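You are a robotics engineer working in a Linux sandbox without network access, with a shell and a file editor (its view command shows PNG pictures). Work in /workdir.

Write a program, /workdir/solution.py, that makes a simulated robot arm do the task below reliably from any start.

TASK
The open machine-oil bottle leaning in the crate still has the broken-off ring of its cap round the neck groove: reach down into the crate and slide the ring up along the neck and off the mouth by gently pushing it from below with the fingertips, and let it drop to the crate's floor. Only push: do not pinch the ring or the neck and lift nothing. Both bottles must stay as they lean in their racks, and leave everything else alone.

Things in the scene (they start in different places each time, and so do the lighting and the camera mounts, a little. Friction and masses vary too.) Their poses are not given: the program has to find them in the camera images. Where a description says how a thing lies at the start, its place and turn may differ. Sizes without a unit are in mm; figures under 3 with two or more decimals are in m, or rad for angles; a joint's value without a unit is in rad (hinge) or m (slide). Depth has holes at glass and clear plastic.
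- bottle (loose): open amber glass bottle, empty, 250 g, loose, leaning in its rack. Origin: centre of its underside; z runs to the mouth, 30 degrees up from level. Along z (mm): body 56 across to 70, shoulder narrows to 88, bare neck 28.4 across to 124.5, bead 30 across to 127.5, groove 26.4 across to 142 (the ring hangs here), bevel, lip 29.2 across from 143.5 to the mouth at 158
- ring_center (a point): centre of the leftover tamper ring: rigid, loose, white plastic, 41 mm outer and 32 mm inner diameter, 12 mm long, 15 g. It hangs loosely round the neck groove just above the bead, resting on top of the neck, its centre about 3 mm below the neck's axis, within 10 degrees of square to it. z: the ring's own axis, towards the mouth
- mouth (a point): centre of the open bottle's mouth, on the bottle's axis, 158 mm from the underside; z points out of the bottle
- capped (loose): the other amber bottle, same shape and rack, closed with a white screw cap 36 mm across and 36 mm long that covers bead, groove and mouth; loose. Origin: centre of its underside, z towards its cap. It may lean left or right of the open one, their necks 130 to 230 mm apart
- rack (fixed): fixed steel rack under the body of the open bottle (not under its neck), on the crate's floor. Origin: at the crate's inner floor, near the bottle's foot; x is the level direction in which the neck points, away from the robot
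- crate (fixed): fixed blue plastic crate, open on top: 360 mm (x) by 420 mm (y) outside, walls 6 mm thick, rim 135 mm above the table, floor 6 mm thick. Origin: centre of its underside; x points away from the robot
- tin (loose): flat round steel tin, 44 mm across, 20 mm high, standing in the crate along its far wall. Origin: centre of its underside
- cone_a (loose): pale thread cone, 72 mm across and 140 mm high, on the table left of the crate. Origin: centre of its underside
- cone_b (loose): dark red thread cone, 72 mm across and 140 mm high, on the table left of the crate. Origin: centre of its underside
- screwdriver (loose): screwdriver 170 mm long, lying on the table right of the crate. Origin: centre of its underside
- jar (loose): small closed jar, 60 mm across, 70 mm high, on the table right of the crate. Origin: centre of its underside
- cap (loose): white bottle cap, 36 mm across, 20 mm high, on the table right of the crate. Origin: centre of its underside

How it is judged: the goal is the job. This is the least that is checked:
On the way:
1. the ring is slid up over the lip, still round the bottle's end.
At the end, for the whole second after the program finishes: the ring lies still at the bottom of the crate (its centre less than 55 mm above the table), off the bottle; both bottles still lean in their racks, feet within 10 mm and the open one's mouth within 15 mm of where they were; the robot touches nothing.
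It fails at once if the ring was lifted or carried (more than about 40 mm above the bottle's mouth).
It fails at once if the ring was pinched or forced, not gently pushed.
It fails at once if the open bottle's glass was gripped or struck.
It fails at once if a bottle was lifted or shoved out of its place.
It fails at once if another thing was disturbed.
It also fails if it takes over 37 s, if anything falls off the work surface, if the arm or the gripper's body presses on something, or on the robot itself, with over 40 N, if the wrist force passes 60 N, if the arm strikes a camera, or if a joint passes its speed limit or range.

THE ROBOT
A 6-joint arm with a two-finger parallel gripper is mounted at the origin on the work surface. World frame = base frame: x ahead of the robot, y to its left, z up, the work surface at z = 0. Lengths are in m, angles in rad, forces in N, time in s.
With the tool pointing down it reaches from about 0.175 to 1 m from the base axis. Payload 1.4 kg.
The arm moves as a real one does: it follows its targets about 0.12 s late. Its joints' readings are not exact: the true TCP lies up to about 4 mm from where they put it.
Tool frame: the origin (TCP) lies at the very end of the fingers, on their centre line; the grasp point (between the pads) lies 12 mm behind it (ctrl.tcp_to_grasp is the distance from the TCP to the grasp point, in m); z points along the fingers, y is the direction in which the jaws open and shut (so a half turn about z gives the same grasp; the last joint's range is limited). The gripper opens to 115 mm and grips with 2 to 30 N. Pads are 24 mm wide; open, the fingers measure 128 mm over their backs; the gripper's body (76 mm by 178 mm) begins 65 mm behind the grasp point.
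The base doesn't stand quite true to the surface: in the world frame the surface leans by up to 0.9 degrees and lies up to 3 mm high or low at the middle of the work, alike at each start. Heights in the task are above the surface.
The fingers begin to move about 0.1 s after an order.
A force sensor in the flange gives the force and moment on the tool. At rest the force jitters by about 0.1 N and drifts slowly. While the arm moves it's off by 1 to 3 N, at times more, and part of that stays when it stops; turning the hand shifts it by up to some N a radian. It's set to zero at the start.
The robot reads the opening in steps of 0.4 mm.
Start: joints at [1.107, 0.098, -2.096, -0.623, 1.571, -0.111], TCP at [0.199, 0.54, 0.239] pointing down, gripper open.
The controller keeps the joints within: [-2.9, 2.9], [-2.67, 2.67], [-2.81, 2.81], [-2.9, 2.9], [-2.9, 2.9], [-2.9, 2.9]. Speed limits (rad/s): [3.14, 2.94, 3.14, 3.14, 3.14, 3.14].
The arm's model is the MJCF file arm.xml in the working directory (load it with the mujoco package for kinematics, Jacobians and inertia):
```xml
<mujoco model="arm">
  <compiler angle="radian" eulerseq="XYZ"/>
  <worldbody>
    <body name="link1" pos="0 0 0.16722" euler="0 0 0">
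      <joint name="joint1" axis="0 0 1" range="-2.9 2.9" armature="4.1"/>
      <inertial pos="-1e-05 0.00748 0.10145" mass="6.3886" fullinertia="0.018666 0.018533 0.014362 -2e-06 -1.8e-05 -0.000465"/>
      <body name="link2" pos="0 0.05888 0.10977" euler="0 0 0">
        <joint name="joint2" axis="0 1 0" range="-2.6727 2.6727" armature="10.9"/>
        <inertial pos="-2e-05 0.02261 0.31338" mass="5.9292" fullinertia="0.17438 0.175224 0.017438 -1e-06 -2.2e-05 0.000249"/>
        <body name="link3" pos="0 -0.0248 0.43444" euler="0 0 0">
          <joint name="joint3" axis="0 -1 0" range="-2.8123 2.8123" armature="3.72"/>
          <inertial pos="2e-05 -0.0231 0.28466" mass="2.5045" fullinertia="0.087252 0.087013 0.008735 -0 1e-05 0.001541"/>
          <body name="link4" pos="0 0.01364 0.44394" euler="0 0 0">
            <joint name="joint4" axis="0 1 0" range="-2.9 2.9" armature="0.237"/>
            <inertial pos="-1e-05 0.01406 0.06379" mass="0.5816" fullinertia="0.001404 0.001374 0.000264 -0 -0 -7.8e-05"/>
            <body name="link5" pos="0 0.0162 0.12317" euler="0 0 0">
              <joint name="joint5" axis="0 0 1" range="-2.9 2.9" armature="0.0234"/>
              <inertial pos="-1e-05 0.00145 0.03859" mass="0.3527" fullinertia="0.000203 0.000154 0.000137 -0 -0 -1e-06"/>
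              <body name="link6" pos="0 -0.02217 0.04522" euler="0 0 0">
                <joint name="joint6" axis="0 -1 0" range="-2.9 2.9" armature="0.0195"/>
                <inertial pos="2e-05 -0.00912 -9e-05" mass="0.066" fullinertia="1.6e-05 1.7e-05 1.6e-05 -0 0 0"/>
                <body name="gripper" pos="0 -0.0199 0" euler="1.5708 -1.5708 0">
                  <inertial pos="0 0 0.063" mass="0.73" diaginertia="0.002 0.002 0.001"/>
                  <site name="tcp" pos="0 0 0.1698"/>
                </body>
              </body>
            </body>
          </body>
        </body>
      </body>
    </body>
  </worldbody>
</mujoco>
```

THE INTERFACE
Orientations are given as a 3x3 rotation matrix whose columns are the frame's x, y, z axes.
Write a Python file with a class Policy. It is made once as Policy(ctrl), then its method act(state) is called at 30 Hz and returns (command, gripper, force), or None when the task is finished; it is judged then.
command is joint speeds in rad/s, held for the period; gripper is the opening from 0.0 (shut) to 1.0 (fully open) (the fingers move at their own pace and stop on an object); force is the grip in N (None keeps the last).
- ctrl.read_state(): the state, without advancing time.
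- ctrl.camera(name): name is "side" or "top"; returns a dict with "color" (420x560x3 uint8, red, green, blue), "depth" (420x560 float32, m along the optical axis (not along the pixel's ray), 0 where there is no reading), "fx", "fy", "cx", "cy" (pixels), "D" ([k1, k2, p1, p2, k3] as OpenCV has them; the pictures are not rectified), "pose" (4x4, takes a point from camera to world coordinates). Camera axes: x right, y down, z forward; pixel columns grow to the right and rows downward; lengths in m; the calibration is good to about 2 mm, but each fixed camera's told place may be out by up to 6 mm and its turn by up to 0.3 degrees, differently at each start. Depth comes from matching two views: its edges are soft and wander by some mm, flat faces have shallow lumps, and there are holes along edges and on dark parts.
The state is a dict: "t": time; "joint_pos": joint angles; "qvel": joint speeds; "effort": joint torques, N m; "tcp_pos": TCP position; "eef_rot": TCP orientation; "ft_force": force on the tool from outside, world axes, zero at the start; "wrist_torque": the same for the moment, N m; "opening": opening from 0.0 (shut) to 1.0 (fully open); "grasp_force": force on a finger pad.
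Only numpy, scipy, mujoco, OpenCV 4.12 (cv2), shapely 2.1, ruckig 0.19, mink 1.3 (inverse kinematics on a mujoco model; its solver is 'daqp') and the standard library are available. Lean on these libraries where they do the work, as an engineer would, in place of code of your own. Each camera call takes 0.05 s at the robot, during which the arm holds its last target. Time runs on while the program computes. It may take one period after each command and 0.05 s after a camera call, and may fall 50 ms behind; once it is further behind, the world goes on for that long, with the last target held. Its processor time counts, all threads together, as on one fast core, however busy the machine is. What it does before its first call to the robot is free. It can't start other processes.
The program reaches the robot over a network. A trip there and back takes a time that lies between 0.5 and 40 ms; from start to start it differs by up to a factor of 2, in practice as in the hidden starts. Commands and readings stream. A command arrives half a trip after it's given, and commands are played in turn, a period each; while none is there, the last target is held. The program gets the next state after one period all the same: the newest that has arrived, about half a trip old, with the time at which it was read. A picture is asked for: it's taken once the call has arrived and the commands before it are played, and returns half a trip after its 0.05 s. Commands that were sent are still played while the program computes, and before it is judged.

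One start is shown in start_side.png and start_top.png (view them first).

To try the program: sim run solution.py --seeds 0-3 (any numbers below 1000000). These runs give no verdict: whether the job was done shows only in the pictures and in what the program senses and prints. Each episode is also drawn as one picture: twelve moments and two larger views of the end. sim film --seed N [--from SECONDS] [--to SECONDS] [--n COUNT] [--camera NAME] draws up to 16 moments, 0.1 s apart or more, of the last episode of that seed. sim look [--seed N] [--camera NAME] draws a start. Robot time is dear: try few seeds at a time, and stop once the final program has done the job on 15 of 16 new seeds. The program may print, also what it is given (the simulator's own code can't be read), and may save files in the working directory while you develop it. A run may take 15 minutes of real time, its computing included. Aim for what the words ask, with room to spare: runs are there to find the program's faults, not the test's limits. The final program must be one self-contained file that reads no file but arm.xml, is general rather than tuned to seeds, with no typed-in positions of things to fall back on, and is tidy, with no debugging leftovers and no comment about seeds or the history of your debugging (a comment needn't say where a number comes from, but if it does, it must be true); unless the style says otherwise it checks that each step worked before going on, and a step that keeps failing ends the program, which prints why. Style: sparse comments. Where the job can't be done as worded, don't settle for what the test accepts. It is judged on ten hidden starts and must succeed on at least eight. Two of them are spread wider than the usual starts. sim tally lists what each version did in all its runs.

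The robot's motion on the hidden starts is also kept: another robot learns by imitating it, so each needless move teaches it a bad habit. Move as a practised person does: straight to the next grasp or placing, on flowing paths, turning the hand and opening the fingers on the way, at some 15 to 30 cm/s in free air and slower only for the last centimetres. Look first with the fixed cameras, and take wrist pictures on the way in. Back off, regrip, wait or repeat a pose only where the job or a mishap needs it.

View /workdir/start_side.png

View /workdir/start_top.png

```bash
cd /workdir; ls -la; cat arm.xml | head -5; sim --help; nproc; python -V; pip list 2>/dev/null
```

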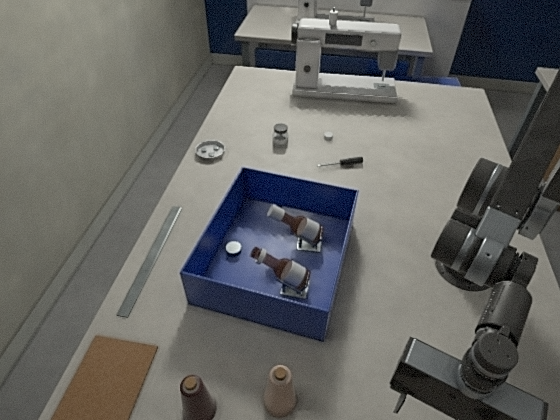

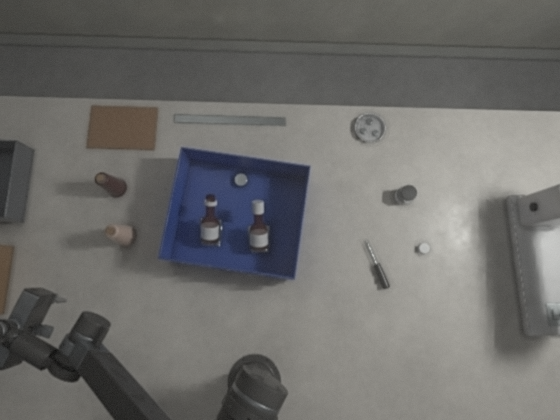

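```text
total 640
drwxr-xr-x  3 agent agent   4096 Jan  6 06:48 .
drwxr-xr-x 23 root  root    4096 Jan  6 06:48 ..
-rw-r--r--  1 agent agent   2087 Jan  1  1970 arm.xml
drwxr-xr-x  2 agent agent   4096 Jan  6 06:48 pics
-rw-r--r--  1 agent agent 371649 Jan  1  1970 start_side.png
-rw-r--r--  1 agent agent 264339 Jan  1  1970 start_top.png
<mujoco model="arm">
  <compiler angle="radian" eulerseq="XYZ"/>
  <worldbody>
    <body name="link1" pos="0 0 0.16722" euler="0 0 0">
      <joint name="joint1" axis="0 0 1" range="-2.9 2.9" armature="4.1"/>
usage: sim [-h] {run,look,film,tally} ...

positional arguments:
  {run,look,film,tally}

options:
  -h, --help            show this help message and exit
4
Python 3.13.15
```

```bash
cd /workdir; sim run --help; sim look --help; sim film --help; ls pics; mkdir -p data; cat > cap.py <<'E'
import numpy as np, pickle, os, time
class Policy:
    def __init__(s, ctrl):
        s.c=ctrl
        d={'state':ctrl.read_state()}
        for n in ('side','top'):
            d[n]=[ctrl.camera(n) for _ in range(4)]
        print(d['state'], ctrl.read_state()['t'], [a for a in dir(ctrl) if a[0]!='_'])
        k=len(os.listdir('data'))
        pickle.dump(d,open('data/c%d_%d.pkl'%(k,os.getpid()),'wb'))
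        print(k,os.getpid())
        for n in ('side','top'):
            print({k:v for k,v in d[n][0].items() if k not in('color','depth')})
    def act(s,st): return None
E
time sim run cap.py --seeds 0-1; ls data pics
```

```text
usage: sim run [-h] [--seeds SEEDS] [--film] program

positional arguments:
  program

options:
  -h, --help     show this help message and exit
  --seeds SEEDS
  --film
usage: sim look [-h] [--seed SEED] [--camera CAMERA]

options:
  -h, --help       show this help message and exit
  --seed SEED
  --camera CAMERA
usage: sim film [-h] [--seed SEED] [--from START] [--to STOP] [--n N]
                [--camera CAMERA]

options:
  -h, --help       show this help message and exit
  --seed SEED
  --from START
  --to STOP
  --n N
  --camera CAMERA
seed 0: ran (1.72 s)
  peaks (forces smoothed over 0.04 s; joint_speed as a share of its limit): {'wrist_N': 0.02, 'joint_speed': 0.0}
  printed:
    {'t': 0.0, 'joint_pos': array([ 1.10660338,  0.09791864, -2.09572131, -0.62241208,  1.57080218,
           -0.11140784]), 'qvel': array([ 0.000558  , -0.00044207, -0.00091758, -0.0003189 , -0.00088767,
           -0.00029555]), 'effort': array([-1.97897208e-01, -2.08928750e+01,  1.53079090e+01, -2.29631100e+00,
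           -5.24755380e-03,  2.73534402e-03]), 'tcp_pos': array([0.19863622, 0.53950795, 0.23843515]), 'eef_rot': array([[ 3.45512686e-01,  9.38414058e-01, -1.98440992e-04],
           [ 9.38413981e-01, -3.45512738e-01, -3.83260547e-04],
           [-4.28220976e-04, -5.37984204e-05, -9.99999907e-01]]), 'ft_force': array([0., 0., 0.]), 'wrist_torque': array([-8.10958058e-05, -1.14104390e-03,  6.90229319e-04]), 'grasp_force': 0.0, 'opening': 0.9990269331016507} 0.4167 ['Unreachable', 'camera', 'read_state', 'tcp_to_grasp']
    0 916
    {'fx': 410.12976724512845, 'fy': 410.12976724512845, 'cx': 281.75936543570486, 'cy': 205.13311574781576, 'D': array([-0.02593381,  0.        ,  0.        ,  0.        ,  0.        ]), 'pose': array([[-0.98143919, -0.14745432,  0.12261456,  0.42077339],
           [-0.18970136,  0.65273437, -0.73345159,  0.801485  ],
           [ 0.02811587, -0.74309828, -0.66859138,  0.87971168],
           [ 0.        ,  0.        ,  0.        ,  1.        ]])}
    {'fx': 403.6408393164542, 'fy': 403.6408393164542, 'cx': 278.4424529853661, 'cy': 202.78828323415829, 'D': array([0.00434933, 0.        , 0.        , 0.        , 0.        ]), 'pose': array([[-0.00723178, -0.9843391 ,  0.17613699,  0.33451179],
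           [-0.99993071,  0.00548229, -0.01041713, -0.04513068],
           [ 0.00928835, -0.17620012, -0.98431054,  1.37984538],
           [ 0.        ,  0.        ,  0.        ,  1.        ]])}
seed 1: ran (1.79 s, 0.07 s of it while the program computed)
  peaks (forces smoothed over 0.04 s; joint_speed as a share of its limit): {'wrist_N': 0.02, 'joint_speed': 0.0}
  printed:
    {'t': 0.0, 'joint_pos': array([ 1.10660707,  0.09792203, -2.09572645, -0.62241575,  1.57080323,
           -0.11139808]), 'qvel': array([-0.00032137,  0.00017783, -0.00073002,  0.00015742,  0.00155934,
            0.00081401]), 'effort': array([-1.96373787e-01, -2.09020871e+01,  1.53113860e+01, -2.29526772e+00,
            2.51546090e-03,  6.46730898e-03]), 'tcp_pos': array([0.19863324, 0.53950719, 0.23843112]), 'eef_rot': array([[ 3.45518381e-01,  9.38411961e-01, -2.01544905e-04],
           [ 9.38411882e-01, -3.45518435e-01, -3.87135383e-04],
           [-4.32929954e-04, -5.53697433e-05, -9.99999905e-01]]), 'ft_force': array([0., 0., 0.]), 'wrist_torque': array([0.01322535, 0.00881639, 0.00498346]), 'grasp_force': 0.0, 'opening': 0.9990269331016507} 0.4917 ['Unreachable', 'camera', 'read_state', 'tcp_to_grasp']
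    1 917
    {'fx': 410.12976724512845, 'fy': 410.12976724512845, 'cx': 281.75936543570486, 'cy': 205.13311574781576, 'D': array([-0.02593381,  0.        ,  0.        ,  0.        ,  0.        ]), 'pose': array([[-0.98749179, -0.10375411,  0.11872257,  0.42050579],
           [-0.15763509,  0.66561023, -0.72946158,  0.81592837],
           [-0.00333832, -0.73905217, -0.67363992,  0.89401941],
           [ 0.        ,  0.        ,  0.        ,  1.        ]])}
    {'fx': 403.6408393164542, 'fy': 403.6408393164542, 'cx': 278.4424529853661, 'cy': 202.78828323415829, 'D': array([0.00434933, 0.        , 0.        , 0.        , 0.        ]), 'pose': array([[-0.01982135, -0.98287812,  0.18318763,  0.31724941],
           [-0.99979911,  0.01894017, -0.0065588 , -0.03438984],
           [ 0.00297689, -0.18328083, -0.98305609,  1.40102042],
           [ 0.        ,  0.        ,  0.        ,  1.        ]])}
2 run
data:
c0_916.pkl
c1_917.pkl

pics:

real	0m25.229s
user	0m0.091s
sys	0m0.196s
```

```bash
cd /workdir; sed -i "s/range(4)/range(6)/; /print(d\['state/d; /for n in ('side','top'):\$/{N;/print/d}" cap.py; cat cap.py; sim run cap.py --seeds 2-9 | grep -v peaks; cat > v.py <<'E'
import pickle,glob,numpy as np,cv2
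def load(k): return pickle.load(open(glob.glob('data/c%d_*'%k)[0],'rb'))
def proj(c,P):
    T=c['pose'];q=(np.atleast_2d(P)-T[:3,3])@T[:3,:3];x=q[:,:2]/q[:,2:];x=x*(1+c['D'][0]*(x**2).sum(1,keepdims=True))
    return x*[c['fx'],c['fy']]+[c['cx'],c['cy']]
if __name__=='__main__':
    d=load(0);rows=[]
    for n,(x,y) in (('side',(230,195)),('top',(185,165))):
        cs=d[n];w=110
        a=cs[0]['color'][y:y+w,x:x+w];m=np.mean([c['color'] for c in cs],0)[y:y+w,x:x+w].astype('u1')
        z=cs[0]['depth'][y:y+w,x:x+w];lo,hi=np.percentile(z[z>0],[1,99])
        zz=cv2.applyColorMap(np.clip((z-lo)/(hi-lo)*255,0,255).astype('u1'),cv2.COLORMAP_JET);zz[z==0]=0
        rows.append(np.hstack([cv2.resize(i,None,fx=6,fy=6,interpolation=cv2.INTER_NEAREST) for i in (a[...,::-1],m[...,::-1],zz)]))
    cv2.imwrite('o.png',np.vstack(rows))
E
python v.py; ls data
```

View /workdir/o.png

```text
import numpy as np, pickle, os, time
class Policy:
    def __init__(s, ctrl):
        s.c=ctrl
        d={'state':ctrl.read_state()}
        for n in ('side','top'):
            d[n]=[ctrl.camera(n) for _ in range(4)]
        k=len(os.listdir('data'))
        pickle.dump(d,open('data/c%d_%d.pkl'%(k,os.getpid()),'wb'))
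        print(k,os.getpid())
    def act(s,st): return None
seed 2: ran (1.72 s)
  printed:
    2 1682
seed 3: ran (1.72 s)
  printed:
    4 1684
seed 4: ran (1.72 s)
  printed:
    5 1687
seed 5: ran (1.72 s)
  printed:
    3 1688
seed 6: ran (1.72 s)
  printed:
    6 3173
seed 7: ran (1.72 s)
  printed:
    7 3176
seed 8: ran (1.72 s)
  printed:
    9 3179
seed 9: ran (1.72 s)
  printed:
    8 3182
8 run
c0_916.pkl
c1_917.pkl
c2_1682.pkl
c3_1688.pkl
c4_1684.pkl
c5_1687.pkl
c6_3173.pkl
c7_3176.pkl
c8_3182.pkl
c9_3179.pkl
```

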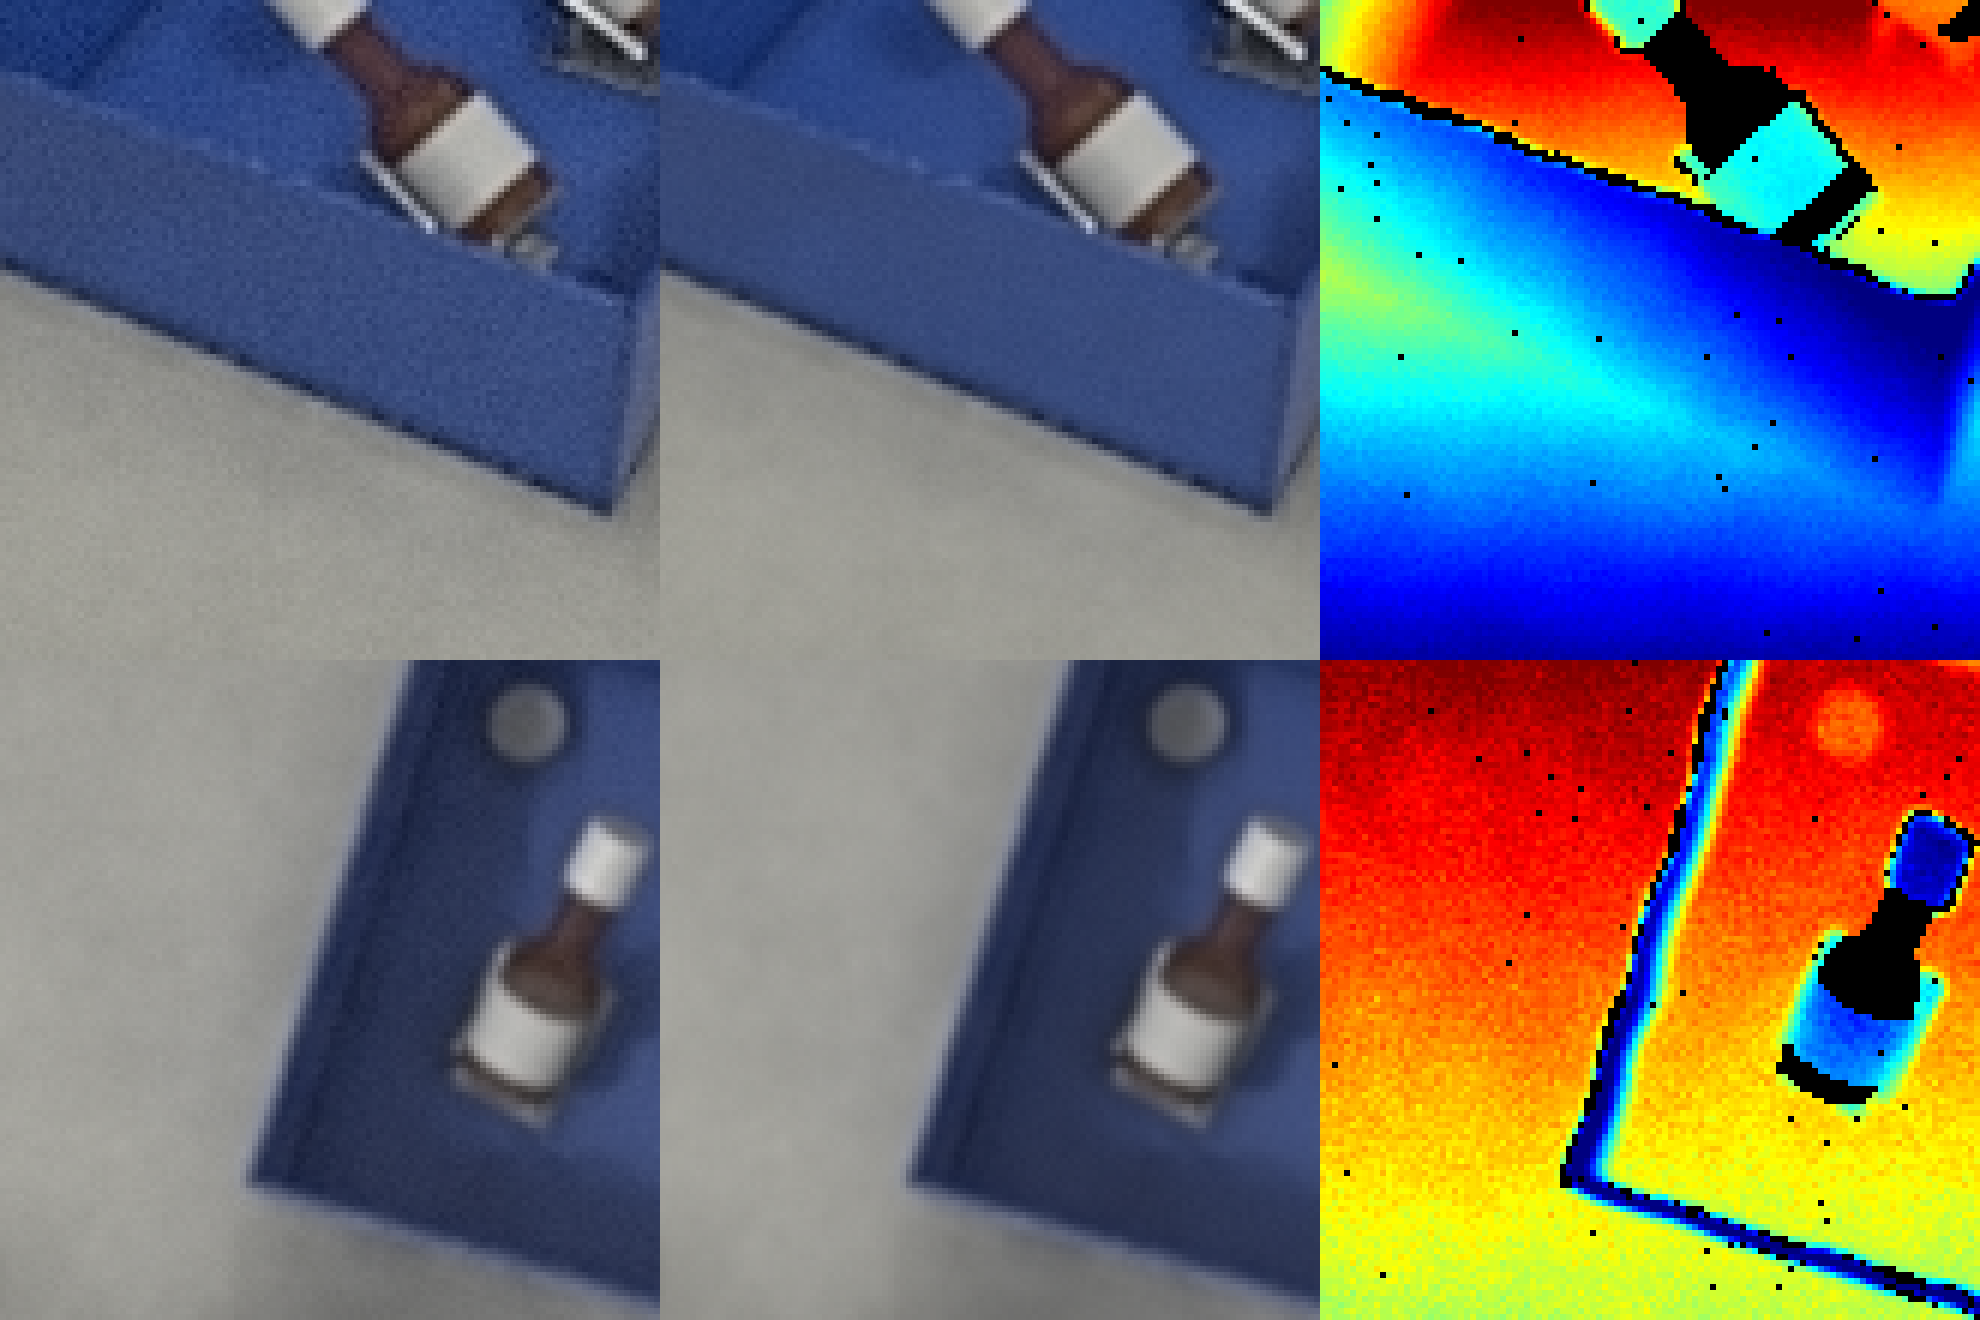

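```bash
cd /workdir; cat > v2.py <<'E'
from v import *
for n,w in (('side',190),('top',170)):
    T=[]
    for k in range(10):
        cs=load(k)[n];m=np.mean([c['color'] for c in cs],0)
        b=((m[...,2]>m[...,0]*1.4)&(m[...,2]>40)).astype('u1');b[:100]=0
        N,L,S,C=cv2.connectedComponentsWithStats(b);i=1+S[1:,4].argmax();x,y=(S[i,:2]+S[i,2:4]//2-w//2)
        T.append(cv2.resize(m[y:y+w,x:x+w,::-1].astype('u1'),(500,500),interpolation=cv2.INTER_CUBIC))
    T+=[T[0]*0]*2
    cv2.imwrite('o_%s.png'%n,np.vstack([np.hstack(T[i:i+4]) for i in (0,4,8)]))
E
python v2.py
```

View /workdir/o_side.png

View /workdir/o_top.png

```text
Traceback (most recent call last):
  File "/workdir/v2.py", line 8, in <module>
    T.append(cv2.resize(m[y:y+w,x:x+w,::-1].astype('u1'),(500,500),interpolation=cv2.INTER_CUBIC))
             ~~~~~~~~~~^^^^^^^^^^^^^^^^^^^^^^^^^^^^^^^^^^^^^^^^^^^^^^^^^^^^^^^^^^^^^^^^^^^^^^^^^^
cv2.error: OpenCV(4.12.0) /io/opencv/modules/imgproc/src/resize.cpp:4208: error: (-215:Assertion failed) !ssize.empty() in function 'resize'
```

```text
The path /workdir/o_side.png does not exist. Please provide a valid path.
```

```text
The path /workdir/o_top.png does not exist. Please provide a valid path.
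```

```bash
cd /workdir; sed -i 's/b\[:100\]=0/b[:110]=0;b[:,480:]=0;b[:,:80]=0/' v2.py; python v2.py
```

View /workdir/o_side.png

View /workdir/o_top.png

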